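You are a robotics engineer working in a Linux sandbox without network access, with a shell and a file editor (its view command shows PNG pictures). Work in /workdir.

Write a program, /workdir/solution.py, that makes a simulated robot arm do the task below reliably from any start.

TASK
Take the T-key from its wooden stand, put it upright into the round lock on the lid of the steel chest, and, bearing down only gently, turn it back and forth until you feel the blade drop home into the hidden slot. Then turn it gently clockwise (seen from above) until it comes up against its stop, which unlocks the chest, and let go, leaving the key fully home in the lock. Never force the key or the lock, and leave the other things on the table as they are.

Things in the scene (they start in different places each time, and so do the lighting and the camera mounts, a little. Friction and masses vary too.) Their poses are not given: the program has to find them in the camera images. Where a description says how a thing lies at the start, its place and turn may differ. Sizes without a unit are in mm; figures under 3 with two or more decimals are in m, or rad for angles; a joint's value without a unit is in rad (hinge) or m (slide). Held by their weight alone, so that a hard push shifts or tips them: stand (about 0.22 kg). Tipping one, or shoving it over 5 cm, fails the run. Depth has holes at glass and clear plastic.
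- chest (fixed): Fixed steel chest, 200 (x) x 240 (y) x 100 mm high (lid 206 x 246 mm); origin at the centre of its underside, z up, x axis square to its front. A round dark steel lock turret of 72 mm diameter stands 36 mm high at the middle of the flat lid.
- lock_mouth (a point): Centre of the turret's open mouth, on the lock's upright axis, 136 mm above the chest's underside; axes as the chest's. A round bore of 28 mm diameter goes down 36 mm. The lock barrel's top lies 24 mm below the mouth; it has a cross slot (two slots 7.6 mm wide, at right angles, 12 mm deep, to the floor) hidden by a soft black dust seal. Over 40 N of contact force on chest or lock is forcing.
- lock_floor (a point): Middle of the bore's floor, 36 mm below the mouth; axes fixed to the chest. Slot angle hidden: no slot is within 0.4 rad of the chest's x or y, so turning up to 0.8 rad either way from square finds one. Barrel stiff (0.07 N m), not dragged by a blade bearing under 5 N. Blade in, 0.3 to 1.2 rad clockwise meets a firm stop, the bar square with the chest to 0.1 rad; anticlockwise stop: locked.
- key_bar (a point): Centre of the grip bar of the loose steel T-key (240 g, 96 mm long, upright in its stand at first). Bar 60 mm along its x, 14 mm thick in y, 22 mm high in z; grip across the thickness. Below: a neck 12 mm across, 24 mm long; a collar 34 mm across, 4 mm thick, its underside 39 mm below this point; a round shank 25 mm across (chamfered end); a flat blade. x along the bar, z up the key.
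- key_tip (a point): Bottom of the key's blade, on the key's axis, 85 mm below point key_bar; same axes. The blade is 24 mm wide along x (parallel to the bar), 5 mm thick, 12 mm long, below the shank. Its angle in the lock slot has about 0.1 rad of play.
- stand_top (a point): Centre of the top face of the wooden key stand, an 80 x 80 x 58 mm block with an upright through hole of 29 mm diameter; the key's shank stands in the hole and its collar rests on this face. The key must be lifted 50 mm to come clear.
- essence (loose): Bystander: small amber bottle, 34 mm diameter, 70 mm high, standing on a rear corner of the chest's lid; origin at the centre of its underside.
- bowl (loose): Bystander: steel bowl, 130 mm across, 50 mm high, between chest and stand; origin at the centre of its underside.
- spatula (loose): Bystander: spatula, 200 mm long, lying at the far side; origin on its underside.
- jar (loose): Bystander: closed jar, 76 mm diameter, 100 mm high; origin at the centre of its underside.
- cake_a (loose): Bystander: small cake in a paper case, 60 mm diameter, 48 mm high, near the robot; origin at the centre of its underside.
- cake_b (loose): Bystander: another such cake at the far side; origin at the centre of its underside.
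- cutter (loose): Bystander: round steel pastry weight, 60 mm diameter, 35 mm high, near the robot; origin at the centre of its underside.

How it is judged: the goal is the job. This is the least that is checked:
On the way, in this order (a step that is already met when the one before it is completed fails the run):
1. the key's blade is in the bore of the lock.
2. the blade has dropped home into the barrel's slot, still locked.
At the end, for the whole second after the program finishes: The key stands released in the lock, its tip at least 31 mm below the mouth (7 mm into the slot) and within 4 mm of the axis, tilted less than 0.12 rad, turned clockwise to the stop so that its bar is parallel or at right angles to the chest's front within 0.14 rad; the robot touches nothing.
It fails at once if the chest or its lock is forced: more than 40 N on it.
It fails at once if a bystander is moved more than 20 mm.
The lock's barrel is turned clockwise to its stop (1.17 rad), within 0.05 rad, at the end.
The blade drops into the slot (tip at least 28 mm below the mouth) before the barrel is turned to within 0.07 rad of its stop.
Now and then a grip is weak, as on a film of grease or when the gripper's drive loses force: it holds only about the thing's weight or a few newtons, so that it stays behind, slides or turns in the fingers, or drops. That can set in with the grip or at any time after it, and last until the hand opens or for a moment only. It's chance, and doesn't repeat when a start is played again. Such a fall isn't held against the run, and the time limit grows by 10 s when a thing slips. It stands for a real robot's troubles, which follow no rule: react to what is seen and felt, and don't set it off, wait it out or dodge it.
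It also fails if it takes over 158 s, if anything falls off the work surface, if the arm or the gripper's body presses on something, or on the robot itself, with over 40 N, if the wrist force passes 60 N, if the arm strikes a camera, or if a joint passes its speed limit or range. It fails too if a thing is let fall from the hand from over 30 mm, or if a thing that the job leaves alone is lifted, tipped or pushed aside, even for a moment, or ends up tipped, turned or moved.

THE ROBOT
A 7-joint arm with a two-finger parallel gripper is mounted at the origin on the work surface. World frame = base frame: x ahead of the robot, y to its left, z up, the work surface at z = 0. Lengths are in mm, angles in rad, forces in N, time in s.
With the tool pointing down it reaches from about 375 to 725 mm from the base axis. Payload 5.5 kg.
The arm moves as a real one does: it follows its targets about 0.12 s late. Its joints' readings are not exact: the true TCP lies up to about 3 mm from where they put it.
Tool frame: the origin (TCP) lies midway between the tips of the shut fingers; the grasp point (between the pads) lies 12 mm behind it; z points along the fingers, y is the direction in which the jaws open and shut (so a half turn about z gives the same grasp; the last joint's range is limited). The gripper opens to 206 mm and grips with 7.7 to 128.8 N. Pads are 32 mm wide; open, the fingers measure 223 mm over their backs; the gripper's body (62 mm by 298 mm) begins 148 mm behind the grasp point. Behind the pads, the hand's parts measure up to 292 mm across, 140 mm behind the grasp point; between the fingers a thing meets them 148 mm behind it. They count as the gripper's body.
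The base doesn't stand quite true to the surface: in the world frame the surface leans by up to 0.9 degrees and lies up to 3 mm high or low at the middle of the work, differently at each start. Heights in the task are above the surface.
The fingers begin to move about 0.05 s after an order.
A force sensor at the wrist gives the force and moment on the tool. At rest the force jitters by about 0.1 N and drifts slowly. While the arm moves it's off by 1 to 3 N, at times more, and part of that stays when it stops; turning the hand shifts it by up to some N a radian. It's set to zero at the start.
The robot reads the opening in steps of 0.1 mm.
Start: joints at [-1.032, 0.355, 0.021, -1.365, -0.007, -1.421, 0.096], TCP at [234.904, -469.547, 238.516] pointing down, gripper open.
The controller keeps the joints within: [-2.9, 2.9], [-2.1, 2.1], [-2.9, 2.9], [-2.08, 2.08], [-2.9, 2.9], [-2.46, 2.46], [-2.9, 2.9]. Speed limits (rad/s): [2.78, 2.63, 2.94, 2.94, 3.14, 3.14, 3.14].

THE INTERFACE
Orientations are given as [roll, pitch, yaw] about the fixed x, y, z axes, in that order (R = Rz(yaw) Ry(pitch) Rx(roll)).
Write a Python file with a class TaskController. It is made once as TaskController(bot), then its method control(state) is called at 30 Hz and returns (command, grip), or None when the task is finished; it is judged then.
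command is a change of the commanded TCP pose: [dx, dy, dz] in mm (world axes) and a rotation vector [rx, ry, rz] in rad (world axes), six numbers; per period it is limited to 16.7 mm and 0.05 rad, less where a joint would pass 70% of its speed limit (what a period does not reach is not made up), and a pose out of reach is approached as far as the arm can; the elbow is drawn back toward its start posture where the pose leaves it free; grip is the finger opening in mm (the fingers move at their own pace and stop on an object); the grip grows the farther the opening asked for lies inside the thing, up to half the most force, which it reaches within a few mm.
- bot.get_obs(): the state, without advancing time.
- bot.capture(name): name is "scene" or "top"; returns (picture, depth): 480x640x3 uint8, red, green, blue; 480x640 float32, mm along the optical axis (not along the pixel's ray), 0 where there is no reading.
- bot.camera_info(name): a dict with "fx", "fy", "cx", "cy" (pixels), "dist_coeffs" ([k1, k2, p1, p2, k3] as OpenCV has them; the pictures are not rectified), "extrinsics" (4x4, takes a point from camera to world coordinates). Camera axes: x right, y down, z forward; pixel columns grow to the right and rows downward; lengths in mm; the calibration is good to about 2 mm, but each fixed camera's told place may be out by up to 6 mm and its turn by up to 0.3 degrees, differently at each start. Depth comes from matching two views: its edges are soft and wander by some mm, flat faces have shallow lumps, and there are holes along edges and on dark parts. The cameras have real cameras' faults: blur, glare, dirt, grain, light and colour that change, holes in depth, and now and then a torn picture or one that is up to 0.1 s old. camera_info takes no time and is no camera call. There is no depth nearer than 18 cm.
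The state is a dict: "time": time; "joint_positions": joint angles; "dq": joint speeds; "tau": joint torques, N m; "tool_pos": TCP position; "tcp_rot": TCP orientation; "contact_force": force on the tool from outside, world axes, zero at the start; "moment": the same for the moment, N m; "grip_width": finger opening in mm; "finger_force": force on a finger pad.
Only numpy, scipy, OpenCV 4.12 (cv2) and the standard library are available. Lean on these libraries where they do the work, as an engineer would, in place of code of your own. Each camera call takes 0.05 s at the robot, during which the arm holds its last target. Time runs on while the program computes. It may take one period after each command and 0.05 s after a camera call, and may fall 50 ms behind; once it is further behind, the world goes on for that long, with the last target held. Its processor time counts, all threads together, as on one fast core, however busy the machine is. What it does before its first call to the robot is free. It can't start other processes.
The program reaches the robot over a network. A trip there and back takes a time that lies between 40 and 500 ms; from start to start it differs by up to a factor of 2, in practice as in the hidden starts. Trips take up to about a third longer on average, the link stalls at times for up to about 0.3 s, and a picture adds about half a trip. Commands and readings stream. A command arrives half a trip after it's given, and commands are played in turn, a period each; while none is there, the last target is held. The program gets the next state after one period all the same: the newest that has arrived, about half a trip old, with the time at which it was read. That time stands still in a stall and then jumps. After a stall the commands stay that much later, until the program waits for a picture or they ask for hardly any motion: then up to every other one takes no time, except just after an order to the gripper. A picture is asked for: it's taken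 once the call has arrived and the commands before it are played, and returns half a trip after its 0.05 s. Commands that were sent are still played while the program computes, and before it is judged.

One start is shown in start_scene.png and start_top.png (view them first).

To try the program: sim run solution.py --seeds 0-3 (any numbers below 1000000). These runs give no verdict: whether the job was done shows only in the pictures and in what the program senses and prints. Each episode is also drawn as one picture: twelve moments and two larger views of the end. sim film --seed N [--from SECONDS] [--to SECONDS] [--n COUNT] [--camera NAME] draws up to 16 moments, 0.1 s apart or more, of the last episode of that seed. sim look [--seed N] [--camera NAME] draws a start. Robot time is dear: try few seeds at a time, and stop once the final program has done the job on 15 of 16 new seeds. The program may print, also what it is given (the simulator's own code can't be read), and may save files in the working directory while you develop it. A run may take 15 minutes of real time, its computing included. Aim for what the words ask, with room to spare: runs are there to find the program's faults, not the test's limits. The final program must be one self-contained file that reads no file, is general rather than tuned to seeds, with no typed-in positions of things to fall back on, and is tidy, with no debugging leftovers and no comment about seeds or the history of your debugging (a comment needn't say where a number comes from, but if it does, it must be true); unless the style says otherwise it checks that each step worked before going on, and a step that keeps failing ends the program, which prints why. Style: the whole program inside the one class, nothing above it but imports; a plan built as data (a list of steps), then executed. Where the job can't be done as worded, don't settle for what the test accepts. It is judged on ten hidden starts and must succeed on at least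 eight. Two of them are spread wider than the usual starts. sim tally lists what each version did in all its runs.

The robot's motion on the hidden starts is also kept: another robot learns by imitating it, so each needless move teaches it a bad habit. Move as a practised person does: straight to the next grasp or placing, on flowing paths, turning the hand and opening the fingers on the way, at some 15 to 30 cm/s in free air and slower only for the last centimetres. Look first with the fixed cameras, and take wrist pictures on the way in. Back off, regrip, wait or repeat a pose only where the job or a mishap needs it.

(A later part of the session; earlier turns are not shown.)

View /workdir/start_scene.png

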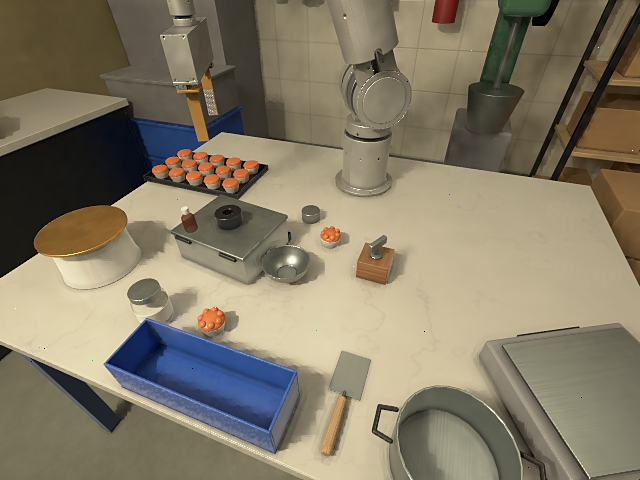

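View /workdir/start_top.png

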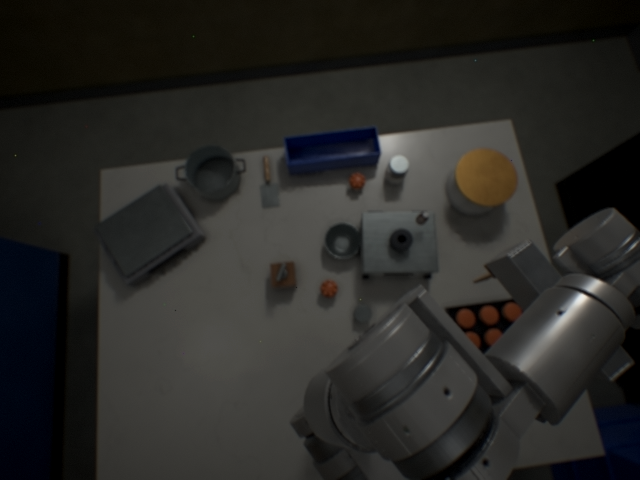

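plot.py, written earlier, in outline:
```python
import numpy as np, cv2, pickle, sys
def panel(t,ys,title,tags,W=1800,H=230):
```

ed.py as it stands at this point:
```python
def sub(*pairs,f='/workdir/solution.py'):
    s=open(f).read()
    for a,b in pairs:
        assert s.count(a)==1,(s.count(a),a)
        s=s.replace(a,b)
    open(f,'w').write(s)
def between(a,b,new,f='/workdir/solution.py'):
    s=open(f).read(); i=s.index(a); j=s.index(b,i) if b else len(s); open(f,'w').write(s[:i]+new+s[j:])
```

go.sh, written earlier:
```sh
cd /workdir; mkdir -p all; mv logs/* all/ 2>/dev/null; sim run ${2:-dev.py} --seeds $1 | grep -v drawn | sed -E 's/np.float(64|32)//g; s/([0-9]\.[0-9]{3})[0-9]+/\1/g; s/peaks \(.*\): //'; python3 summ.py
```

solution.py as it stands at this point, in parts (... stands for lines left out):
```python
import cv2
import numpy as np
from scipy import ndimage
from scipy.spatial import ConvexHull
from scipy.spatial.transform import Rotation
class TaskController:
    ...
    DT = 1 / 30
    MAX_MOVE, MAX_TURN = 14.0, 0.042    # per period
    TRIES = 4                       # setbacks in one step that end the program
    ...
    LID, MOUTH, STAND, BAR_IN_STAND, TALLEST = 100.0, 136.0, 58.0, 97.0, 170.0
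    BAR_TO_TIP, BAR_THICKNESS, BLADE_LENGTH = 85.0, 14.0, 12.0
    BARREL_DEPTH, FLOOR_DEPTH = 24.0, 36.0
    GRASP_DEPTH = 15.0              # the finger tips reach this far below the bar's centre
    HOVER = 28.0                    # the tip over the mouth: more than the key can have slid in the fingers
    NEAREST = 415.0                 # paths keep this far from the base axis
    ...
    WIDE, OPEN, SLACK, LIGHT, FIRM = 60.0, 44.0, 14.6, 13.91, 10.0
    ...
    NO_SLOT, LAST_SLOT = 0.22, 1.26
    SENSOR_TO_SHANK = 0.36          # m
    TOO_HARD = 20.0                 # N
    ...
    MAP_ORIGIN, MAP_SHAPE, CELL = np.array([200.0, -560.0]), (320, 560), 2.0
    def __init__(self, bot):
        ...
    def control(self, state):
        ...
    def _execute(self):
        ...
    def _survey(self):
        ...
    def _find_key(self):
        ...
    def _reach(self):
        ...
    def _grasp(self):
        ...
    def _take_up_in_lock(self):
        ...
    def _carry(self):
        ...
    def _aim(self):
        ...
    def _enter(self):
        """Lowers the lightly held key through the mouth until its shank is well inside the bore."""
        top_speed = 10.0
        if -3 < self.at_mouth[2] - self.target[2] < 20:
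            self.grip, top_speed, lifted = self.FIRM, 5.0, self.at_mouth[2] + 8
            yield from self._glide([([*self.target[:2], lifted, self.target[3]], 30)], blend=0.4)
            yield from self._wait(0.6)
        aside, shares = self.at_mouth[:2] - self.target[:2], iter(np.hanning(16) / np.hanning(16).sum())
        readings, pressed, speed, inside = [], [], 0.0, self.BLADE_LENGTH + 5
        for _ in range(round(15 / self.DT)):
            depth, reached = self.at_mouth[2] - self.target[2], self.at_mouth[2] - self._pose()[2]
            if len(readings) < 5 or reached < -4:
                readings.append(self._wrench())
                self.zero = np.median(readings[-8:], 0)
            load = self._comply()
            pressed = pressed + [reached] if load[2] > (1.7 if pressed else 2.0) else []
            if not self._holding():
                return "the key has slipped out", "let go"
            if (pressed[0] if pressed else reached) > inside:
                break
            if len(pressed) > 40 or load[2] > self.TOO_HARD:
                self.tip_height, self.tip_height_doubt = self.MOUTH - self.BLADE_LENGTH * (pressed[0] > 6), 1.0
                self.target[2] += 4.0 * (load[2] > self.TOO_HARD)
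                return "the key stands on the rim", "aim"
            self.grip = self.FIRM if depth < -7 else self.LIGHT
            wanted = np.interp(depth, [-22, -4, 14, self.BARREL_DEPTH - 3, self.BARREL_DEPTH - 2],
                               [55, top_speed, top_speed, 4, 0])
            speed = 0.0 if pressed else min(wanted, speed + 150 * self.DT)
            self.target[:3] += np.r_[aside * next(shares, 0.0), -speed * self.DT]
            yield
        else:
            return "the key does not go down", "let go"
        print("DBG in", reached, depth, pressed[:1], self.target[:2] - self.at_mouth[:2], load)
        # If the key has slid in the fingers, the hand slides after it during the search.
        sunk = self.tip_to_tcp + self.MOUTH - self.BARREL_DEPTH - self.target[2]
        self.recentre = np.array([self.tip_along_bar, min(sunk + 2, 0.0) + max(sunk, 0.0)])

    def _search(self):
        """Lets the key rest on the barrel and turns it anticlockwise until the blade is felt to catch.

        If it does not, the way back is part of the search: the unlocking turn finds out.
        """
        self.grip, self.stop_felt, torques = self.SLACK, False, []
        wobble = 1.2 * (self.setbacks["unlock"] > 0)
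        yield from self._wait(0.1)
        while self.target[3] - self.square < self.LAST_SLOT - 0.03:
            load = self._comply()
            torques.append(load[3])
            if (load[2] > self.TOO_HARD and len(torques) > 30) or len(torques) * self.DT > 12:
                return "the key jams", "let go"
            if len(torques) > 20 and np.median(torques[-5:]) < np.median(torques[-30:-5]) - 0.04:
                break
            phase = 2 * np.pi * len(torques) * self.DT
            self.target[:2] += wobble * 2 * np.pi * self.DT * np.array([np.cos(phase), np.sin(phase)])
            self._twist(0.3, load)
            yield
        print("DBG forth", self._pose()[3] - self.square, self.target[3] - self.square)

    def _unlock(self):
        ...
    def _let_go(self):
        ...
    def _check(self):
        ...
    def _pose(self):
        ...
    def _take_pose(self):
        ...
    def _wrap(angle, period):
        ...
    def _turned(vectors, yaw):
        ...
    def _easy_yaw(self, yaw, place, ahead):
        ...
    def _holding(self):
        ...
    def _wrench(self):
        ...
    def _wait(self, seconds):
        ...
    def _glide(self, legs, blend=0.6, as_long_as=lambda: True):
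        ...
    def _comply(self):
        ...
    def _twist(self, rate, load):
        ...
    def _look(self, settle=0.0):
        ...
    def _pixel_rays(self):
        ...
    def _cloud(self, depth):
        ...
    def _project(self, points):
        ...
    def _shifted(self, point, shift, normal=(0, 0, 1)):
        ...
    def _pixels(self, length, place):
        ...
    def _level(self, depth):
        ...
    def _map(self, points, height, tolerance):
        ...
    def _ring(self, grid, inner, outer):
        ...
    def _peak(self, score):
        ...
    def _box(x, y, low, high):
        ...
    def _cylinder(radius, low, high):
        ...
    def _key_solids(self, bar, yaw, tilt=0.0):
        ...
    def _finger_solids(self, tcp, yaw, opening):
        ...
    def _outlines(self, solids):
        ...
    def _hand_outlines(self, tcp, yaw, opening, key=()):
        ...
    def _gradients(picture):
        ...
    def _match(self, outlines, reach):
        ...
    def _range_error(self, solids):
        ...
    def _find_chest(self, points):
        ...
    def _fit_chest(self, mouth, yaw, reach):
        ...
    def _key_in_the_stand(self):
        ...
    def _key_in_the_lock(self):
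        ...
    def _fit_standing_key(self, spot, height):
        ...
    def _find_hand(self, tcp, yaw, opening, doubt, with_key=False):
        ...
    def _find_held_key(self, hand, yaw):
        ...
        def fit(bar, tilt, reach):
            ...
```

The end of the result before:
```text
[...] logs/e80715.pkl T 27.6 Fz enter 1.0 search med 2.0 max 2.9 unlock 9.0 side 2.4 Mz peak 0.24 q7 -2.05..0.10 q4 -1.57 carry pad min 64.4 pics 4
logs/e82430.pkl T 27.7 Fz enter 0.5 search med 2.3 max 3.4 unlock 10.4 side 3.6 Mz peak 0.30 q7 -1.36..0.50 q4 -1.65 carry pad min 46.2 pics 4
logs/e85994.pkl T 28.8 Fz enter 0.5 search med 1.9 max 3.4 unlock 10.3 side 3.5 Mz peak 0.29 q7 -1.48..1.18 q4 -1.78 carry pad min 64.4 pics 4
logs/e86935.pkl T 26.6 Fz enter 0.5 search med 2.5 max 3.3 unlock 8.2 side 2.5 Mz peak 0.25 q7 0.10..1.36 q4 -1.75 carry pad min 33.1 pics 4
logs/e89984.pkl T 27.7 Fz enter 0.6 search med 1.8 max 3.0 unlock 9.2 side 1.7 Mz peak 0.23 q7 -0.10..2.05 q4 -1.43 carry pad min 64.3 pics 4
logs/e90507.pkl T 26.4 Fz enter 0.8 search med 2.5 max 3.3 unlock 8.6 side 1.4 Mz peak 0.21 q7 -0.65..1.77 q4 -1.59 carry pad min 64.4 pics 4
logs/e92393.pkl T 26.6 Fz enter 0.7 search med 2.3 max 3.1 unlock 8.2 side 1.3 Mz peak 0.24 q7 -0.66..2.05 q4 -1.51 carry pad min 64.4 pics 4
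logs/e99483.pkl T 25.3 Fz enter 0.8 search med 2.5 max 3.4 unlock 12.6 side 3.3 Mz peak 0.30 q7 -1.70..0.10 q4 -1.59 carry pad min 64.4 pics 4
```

```bash
cd /workdir; python3 - <<'E'
from plot import *
import glob
np.set_printoptions(precision=1,suppress=True,linewidth=220)
for f in sorted(glob.glob('logs/e*.pkl')):
    d,a=load(f); tag=np.array(a['tag']); c=np.where(tag=='carry')[0]; fe=np.array([l[6] for l in d['log']]); m=np.array([l[5] for l in d['log']]); ph=m[:,3]-d['v']['square']
    k=np.where(((tag=='search')|(tag=='unlock'))&(a['ff']>1.5)&(fe[:,3]<-.025))[0]; k=k[k>np.where(tag=='search')[0][0]+30]
    g=np.where(tag=='grasp')[0][-1]
    print(f,'minMz %.2f'%fe[:,3].min(),'catch at %.2f'%(ph[k[0]] if len(k) else 9),'max %.2f'%ph[tag=='unlock'].max(),'lift M', np.ptp(a['M'][g-10:g+35,:2],axis=0)/.36,[ '%s %.1f'%(tag[i],a['t'][i]) for i in range(1,len(tag)) if tag[i]!=tag[i-1]])
    if a['ff'][c].min()<60:
        k=c[a['ff'][c].argmin()]; print('   ',a['t'][k],a['ff'][k-6:k+12],a['w'][k-6:k+12],a['F'][k-6:k+12,2],a['pos'][k])
d,a=load('logs/e92393.pkl'); t=np.arange(len(a['t']))/30; v=np.linalg.norm(np.diff(a['p'],axis=0),axis=1)*30
cv2.imwrite('v.png',np.vstack([panel(t[1:],v,'cmd speed',a['tag'][1:]),panel(t,a['p'],'pos',a['tag']),panel(t[1:],np.diff(a['x'][:,3])*30,'yaw rate',a['tag'][1:]),panel(a['t'],a['pos'],'meas',a['tag'])]))
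E
```

View /workdir/v.png

```text
logs/e01886.pkl minMz -0.06 catch at 1.24 max 1.26 lift M [0.7 1.7] ['grasp 4.5', 'carry 7.3', 'aim 10.9', 'enter 11.2', 'search 16.1', 'unlock 19.7', 'let go 26.3']
logs/e05922.pkl minMz -0.10 catch at 1.26 max 1.26 lift M [0.3 0.8] ['grasp 3.3', 'carry 5.9', 'aim 9.8', 'enter 10.0', 'search 14.9', 'unlock 18.8', 'let go 26.0']
logs/e76200.pkl minMz -0.07 catch at 1.07 max 1.26 lift M [0.3 0.9] ['grasp 3.3', 'carry 5.8', 'aim 9.9', 'enter 10.1', 'search 14.6', 'unlock 19.3', 'let go 25.9']
logs/e76413.pkl minMz -0.08 catch at 0.72 max 0.96 lift M [0.5 0.8] ['grasp 3.3', 'carry 5.8', 'aim 9.3', 'enter 9.5', 'search 14.5', 'unlock 18.5', 'let go 24.1']
logs/e80715.pkl minMz -0.10 catch at 1.08 max 1.26 lift M [0.8 2.1] ['grasp 4.1', 'carry 7.1', 'aim 10.8', 'enter 11.0', 'search 15.9', 'unlock 20.2', 'let go 26.6']
logs/e82430.pkl minMz -0.15 catch at 0.92 max 1.14 lift M [1.4 1. ] ['grasp 4.5', 'carry 7.3', 'aim 10.7', 'enter 10.9', 'search 15.6', 'unlock 20.2', 'let go 26.6']
    7.275 [ 0.   0.   0.   0.   0.   0.  46.2 64.4 64.4 64.4 64.4 64.4 64.4 64.4 64.4 64.4 64.4 64.4] [30.4 27.2 24.4 21.8 18.5 16.  13.8 13.7 13.7 13.7 13.7 13.7 13.7 13.7 13.7 13.7 13.7 13.7] [ 0.1 -0.1  0.1  0.3  0.4  0.1 -0.7 -2.2 -2.3 -2.5 -2.3 -2.3 -1.2  0.4 -1.4 -2.3 -2.5 -2.5] [631.6 123.7  81. ]
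logs/e85994.pkl minMz -0.10 catch at 1.00 max 1.25 lift M [1.4 2.1] ['grasp 4.6', 'carry 7.5', 'aim 11.2', 'enter 11.4', 'search 16.3', 'unlock 21.3', 'let go 27.7']
logs/e86935.pkl minMz -0.10 catch at 0.82 max 1.06 lift M [2.  1.1] ['grasp 4.7', 'carry 7.5', 'aim 10.9', 'enter 11.1', 'search 16.1', 'unlock 18.9', 'let go 25.6']
    9.775 [33.1 33.1 33.1 33.1 33.1 33.1 33.1 33.1 33.1 33.1 33.1 33.1 33.1 33.1 33.1 33.1 33.1 33.1] [13.8 13.8 13.8 13.8 13.8 13.8 13.8 13.8 13.8 13.8 13.8 13.8 13.8 13.8 13.8 13.8 13.8 13.8] [-1.4 -2.1 -1.8 -1.  -1.1 -1.9 -1.4 -1.5 -1.  -1.9 -1.8 -2.  -2.3 -2.1 -1.5 -2.  -2.9 -2.8] [510.5  33.9 271.6]
logs/e89984.pkl minMz -0.10 catch at 1.24 max 1.26 lift M [0.9 1.2] ['grasp 3.6', 'carry 6.3', 'aim 9.7', 'enter 9.9', 'search 14.7', 'unlock 19.5', 'let go 26.6']
logs/e90507.pkl minMz -0.10 catch at 1.04 max 1.24 lift M [1.2 0.8] ['grasp 3.2', 'carry 5.7', 'aim 9.1', 'enter 9.3', 'search 13.9', 'unlock 18.3', 'let go 25.4']
logs/e92393.pkl minMz -0.12 catch at 0.77 max 1.02 lift M [1.2 1.2] ['grasp 3.7', 'carry 6.7', 'aim 10.3', 'enter 10.6', 'search 15.7', 'unlock 19.3', 'let go 25.5']
logs/e99483.pkl minMz -0.10 catch at 0.80 max 1.05 lift M [0.5 0.9] ['grasp 3.7', 'carry 6.5', 'aim 10.0', 'enter 10.2', 'search 14.9', 'unlock 17.8', 'let go 24.2']
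```

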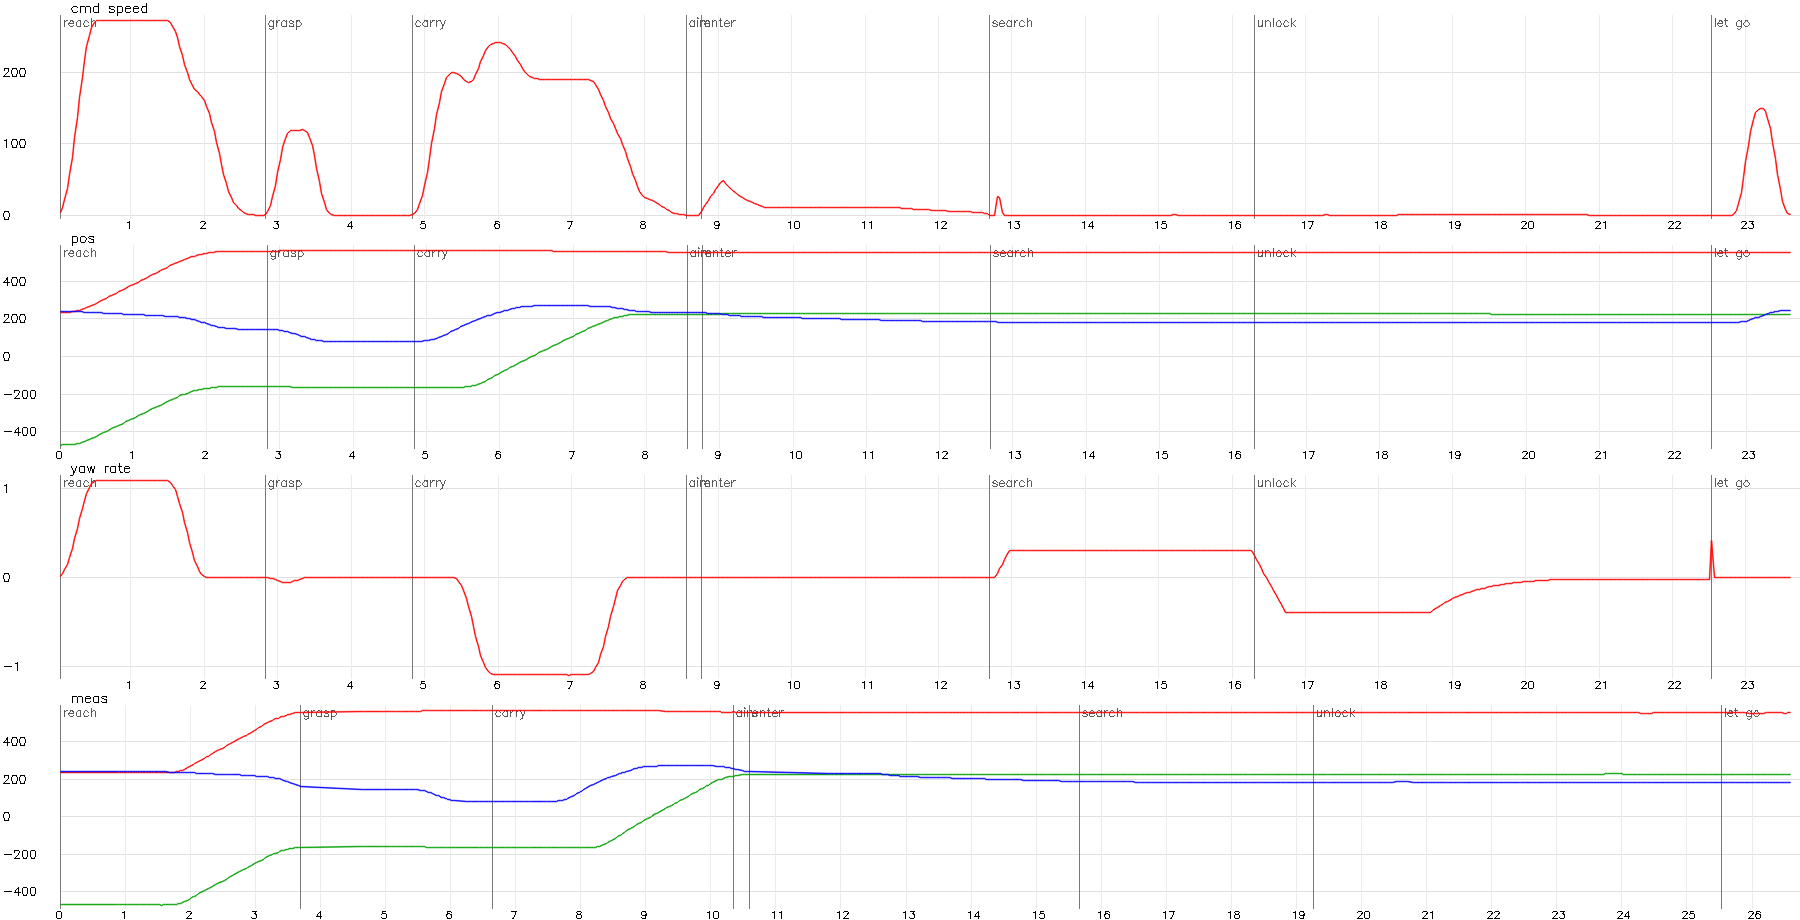

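```bash
cd /workdir; python3 - <<'E'
from ed import *
sub(("""        sunk = self.tip_to_tcp + self.MOUTH - self.BARREL_DEPTH - self.target[2]
        self.recentre = np.array([self.tip_along_bar, min(sunk + 2, 0.0) + max(sunk, 0.0)])
""","""        slid = self.tip_to_tcp + self.MOUTH - self.at_mouth[2]
        self.recentre = np.array([self.tip_along_bar, slid if abs(slid) > 4 else 0.0])
"""),
("            self._twist(0.3, load)\n","            self._twist(np.interp(self.target[3] - self.square, [0.15, 0.3], [0.55, 0.33]), load)\n"))
E
cat > fault.py <<'E'
import sys; sys.path.insert(0,'/workdir')
import numpy as np, solution, devlog, json
from scipy.spatial.transform import Rotation
class F(solution.TaskController):
    def __init__(s,bot):
        super().__init__(bot); s.fault=json.load(open('/workdir/faults.json')).get(str(int(abs(s.camera['extrinsics'][0,3])*1000)%100000),''); s.n={}; s.done=False; s.opened=False; print('FAULT',s.fault)
    def _grasp(s):
        if s.fault=='slid' and not s.done: s.bar[2]+=17; s.done=True
        return (yield from super()._grasp())
    def _aim(s):
        r=yield from super()._aim()
        if s.fault in('rim','shank') and not s.done:
            s.done=True; s.at_mouth+=s._turned([5,1,0] if s.fault=='rim' else [0,4.6,0],s.target[3])
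        return r
    def _search(s):
        if s.fault=='release' and not s.done: s.done=True; return 'injected','let go'
        return (yield from super()._search())
    def control(s,st):
        r=super().control(st)
        if r is None: return None
        c,g=r; n=s.n[s.step]=s.n.get(s.step,0)+1; f=s.fault; s.opened|=s.step=='let go'
        if f=='stay' and s.step=='carry' and n<16: g=14.3
        if f=='drop' and s.step=='carry' and 50<n<62: g=14.5
        if f=='tilt':
            if s.step=='grasp' and n<=15: c[3:]+=s._turned([0,.2/15,0],s.target[3])
            if s.step=='carry' and 20<n<=35: 
                c[3:]-=s._turned([0,.2/15,0],s.target[3])
        if f=='weak' and s.step=='unlock' and n>35 and not s.opened: g=19.
        if f=='grease' and s.step=='enter' and g>13 and not s.opened: g=14.3 if n<45 else g
        return c,g
TaskController=devlog.logged(F)
E
echo '{"76200":"stay","5922":"slid","90507":"tilt","76413":"rim","1886":"shank","86935":"release","80715":"weak","99483":"grease"}' > faults.json; bash go.sh 12-19 fault.py | grep -v "DBG key range\|DBG lock"
```

```text
seed 12: ran (35.24 s, 0.92 s of it while the program computed)
  {'wrist_N': 6.43, 'joint_speed': 0.21}
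  printed:
    FAULT stay
    DBG bias [-2.1   2.44 -6.03] [ 496.81 -178.54   97.  ] -0.016
    6.9 s, carry: the key has slipped out
    8.4 s, check: the key is not turned home in the lock
    DBG bias [ 0.28  2.53 -4.83] [ 498.99 -178.82   97.  ] -0.037
    DBG key 1.818 1.813 0.0 [-0.   -0.02 -0.11]
    DBG aim hand [-2.71  1.79 -7.95] tip-hand [ -0.07  -0.   -68.14] tip [-2.7  -1.4  27.08] surprise 0.921 settle [ 0.28 -0.59  0.35 -0.  ]
    DBG in 17.167 20.757 [] [-0.04 -0.02] [-0.9  -0.56 -0.31 -0.02]
    DBG forth 1.050 1.235
    DBG stop -0.072 -0.084 0.075
    DBG check [-1.71 -1.13  0.  ] 0.118
    The chest is unlocked and the key is home.
    log 76200
seed 13: ran (28.93 s, 0.72 s of it while the program computed)
  {'wrist_N': 7.8, 'joint_speed': 0.2}
  printed:
    FAULT slid
    DBG bias [-5.94 -0.73 -3.25] [ 483.35 -219.82   97.  ] 0.036
    DBG key 2.134 2.139 0.0 [ 0.01  0.11 -0.12]
    DBG aim hand [-7.87  2.65 -8.39] tip-hand [  1.4   -0.   -82.47] tip [-1.63  4.31 10.81] surprise 17.192 settle [ 0.24 -0.47  0.41 -0.  ]
    DBG in 17.116 21.386 [] [-0. -0.] [-0.6  -0.05  0.4   0.  ]
    DBG forth 0.999 1.235
    DBG stop -0.075 -0.092 0.142
    DBG check [-1.19 -0.1   0.  ] 0.012
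    The chest is unlocked and the key is home.
    log 5922
seed 14: ran (28.24 s, 0.68 s of it while the program computed)
  {'wrist_N': 5.89, 'joint_speed': 0.5}
  printed:
    FAULT tilt
    DBG bias [-1.47  4.36 -4.43] [ 480.64 -275.83   97.  ] 0.029
    DBG key 1.468 2.043 -0.18 [-0.02  0.11  1.39]
    DBG aim hand [ 0.64  6.07 -4.87] tip-hand [  9.8   -0.   -66.19] tip [ 3.94 -8.4  30.79] surprise -2.794 settle [-0.04 -0.32 -0.58  0.  ]
    DBG in 17.004 20.429 [] [ 0. -0.] [ 0.01 -0.11  0.19 -0.01]
    DBG forth 1.060 1.228
    DBG stop -0.084 -0.095 0.075
    DBG check [-0.11 -0.84  0.  ] 0.034
    The chest is unlocked and the key is home.
    log 90507
seed 15: ran (34.23 s, 0.88 s of it while the program computed)
  {'wrist_N': 11.67, 'joint_speed': 0.48}
  printed:
    FAULT rim
    DBG bias [-0.6   4.28 -2.23] [ 512.77 -201.93   97.  ] -0.003
    DBG key 1.823 1.818 0.0 [-0.   -0.08  0.1 ]
    DBG aim hand [-0.77  1.75 -2.17] tip-hand [  0.96  -0.   -68.38] tip [-0.37 -3.36 29.88] surprise -1.878 settle [-0.19  0.14  0.2   0.  ]
    14.0 s, enter: the key stands on the rim
    DBG key 1.839 1.852 -0.03 [ 0.01  0.64 -0.08]
    DBG aim hand [0.29 1.72 3.47] tip-hand [ -0.43   0.   -66.78] tip [ 3.53 -4.64  1.19] surprise -1.188 settle [ 1.32 -1.57  1.04 -0.  ]
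    DBG in 17.062 19.929 [] [-0.01  0.04] [ 0.03 -0.05  0.21  0.01]
    DBG forth 0.739 0.922
    DBG stop -0.069 -0.081 0.083
    DBG check [ 0.54 -0.8   0.  ] 0.107
    The chest is unlocked and the key is home.
    log 76413
seed 16: ran (39.21 s, 0.87 s of it while the program computed)
  {'wrist_N': 9.15, 'joint_speed': 0.24}
  printed:
    FAULT shank
    DBG bias [ 3.83  4.6  -3.13] [455.02 183.63  97.  ] -0.037
    DBG key 1.769 1.762 0.0 [-0.05  0.11  0.18]
    DBG aim hand [ 5.21  6.94 -5.18] tip-hand [ -1.81   0.   -69.79] tip [ 0.85  3.9  26.53] surprise 1.469 settle [ 0.14 -0.21  0.36  0.  ]
    17.0 s, enter: the key stands on the rim
    DBG key 1.528 1.534 -0.03 [-0.23  0.54  0.58]
    DBG aim hand [ 4.49  7.91 -2.68] tip-hand [ -0.63  -0.   -66.7 ] tip [  3.52  -0.01 -12.8 ] surprise 0.804 settle [ 0.68 -0.31  0.93  0.  ]
    DBG in 17.039 20.479 [] [0. 0.] [-0.04 -0.02 -0.07  0.  ]
    DBG forth 1.009 1.237
    DBG stop -0.066 -0.082 0.089
    DBG check [-1.14 -2.78  0.  ] -0.018
    The chest is unlocked and the key is home.
    log 1886
seed 17: ran (37.69 s, 0.78 s of it while the program computed)
  {'wrist_N': 6.25, 'joint_speed': 0.18}
  printed:
    FAULT release
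    DBG bias [5.58 1.97 2.75] [549.49 225.85  97.  ] 0.001
    DBG key 1.573 1.572 0.0 [ 0.   -0.01 -0.07]
    DBG aim hand [9.26 5.28 0.84] tip-hand [  0.76   0.   -69.82] tip [ 3.97  2.27 26.68] surprise 1.324 settle [ 0.18 -0.29  0.41  0.  ]
    DBG in 17.006 21.544 [] [0. 0.] [-0.08  0.04  0.31 -0.  ]
    16.1 s, search: injected
    DBG check [-19.01  -9.85   0.  ] 0.251
    18.6 s, check: the key is not turned home in the lock
    DBG bias [9.26 5.72 1.76] [ 470.65 -207.21  185.  ] 0.0
    24.6 s, grasp: the key is in the lock already
    DBG forth 0.848 1.057
    DBG stop -0.074 -0.089 0.082
    DBG check [1.32 0.19 0.  ] -0.039
    The chest is unlocked and the key is home.
    log 86935
seed 18: ran (42.45 s, 1.06 s of it while the program computed)
  {'wrist_N': 14.58, 'joint_speed': 0.2}
  printed:
    FAULT weak
    DBG bias [-1.68  1.79 -6.93] [ 684.69 -135.75   97.  ] -0.023
    DBG key 2.096 2.096 0.0 [0.   0.05 0.1 ]
    DBG aim hand [-5.1   3.9  -8.95] tip-hand [ -1.59  -0.   -68.69] tip [-3.46 -0.08 27.52] surprise 0.480 settle [ 0.08 -0.6   0.23 -0.  ]
    DBG in 17.147 21.130 [] [-0.06 -0.05] [-1.39 -1.03  1.04 -0.01]
    DBG forth 1.004 1.239
    21.5 s, unlock: the key does not follow the fingers
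    DBG check [-3.63  1.55  0.  ] -0.649
    23.9 s, check: the key is not turned home in the lock
    DBG bias [-4.47  6.29 -6.93] [409.08 301.4  185.  ] 0.0
    30.6 s, grasp: the key is in the lock already
    DBG forth 1.007 1.231
    DBG stop -0.069 -0.085 0.092
    DBG check [-3.01 -1.21  0.  ] 0.058
    The chest is unlocked and the key is home.
    log 80715
seed 19: ran (19.63 s, 0.88 s of it while the program computed)
  {'wrist_N': 4.99, 'joint_speed': 0.16}
  printed:
    FAULT grease
    DBG bias [-0.92  6.22  2.47] [ 593.55 -153.5    97.  ] 0.041
    DBG key 1.937 1.937 0.0 [-0.   -0.04 -0.33]
    DBG aim hand [-3.11  2.65  1.05] tip-hand [  3.26   0.   -70.14] tip [-1.83 -0.77 26.79] surprise 1.209 settle [ 0.22 -0.46  0.36 -0.  ]
    12.4 s, enter: the key has slipped out
    14.7 s, check: the key is not turned home in the lock
    15.6 s, find key: no upright key in sight
    16.4 s, find key: no upright key in sight
    17.3 s, find key: no upright key in sight
    18.1 s, find key: no upright key in sight
    Giving up at 'find key': no upright key in sight
    log 99483
8 run
logs/e01886.pkl T 36.5 Fz enter 11.6 search med -0.1 max 2.3 unlock 8.6 side 2.9 Mz peak 0.25 q7 -0.24..1.26 q4 -1.80 carry pad min 64.4 pics 5
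logs/e05922.pkl T 26.2 Fz enter 0.7 search med 3.1 max 3.7 unlock 8.4 side 4.8 Mz peak 0.35 q7 -2.05..0.49 q4 -1.60 carry pad min 64.4 pics 4
logs/e76200.pkl T 32.8 Fz enter 0.6 search med 2.8 max 3.6 unlock 9.3 side 1.8 Mz peak 0.21 q7 -2.23..0.57 q4 -1.68 carry pad min 0.0 pics 6
logs/e76413.pkl T 31.8 Fz enter 14.3 search med 2.8 max 3.4 unlock 12.7 side 1.8 Mz peak 0.22 q7 -0.12..2.10 q4 -1.59 carry pad min 64.4 pics 5
logs/e80715.pkl T 39.6 Fz enter 1.1 search med 2.1 max 4.5 unlock 14.1 side 5.6 Mz peak 0.29 q7 -2.08..0.10 q4 -1.58 carry pad min 64.4 pics 6
logs/e86935.pkl T 35.1 Fz enter 0.6 search med -0.3 max 1.4 unlock 5.9 side 3.0 Mz peak 0.26 q7 0.10..1.36 q4 -1.75 carry pad min 64.4 pics 6
logs/e90507.pkl T 25.9 Fz enter 0.5 search med 2.8 max 3.6 unlock 8.7 side 2.8 Mz peak 0.20 q7 -0.62..1.77 q4 -1.53 carry pad min 52.4 pics 4
logs/e99483.pkl T 13.9 Fz enter 0.7 search med 0.0 max 0.0 unlock 0.0 side 0.2 Mz peak 0.01 q7 -0.87..0.10 q4 -1.56 carry pad min 64.4 pics 8
```

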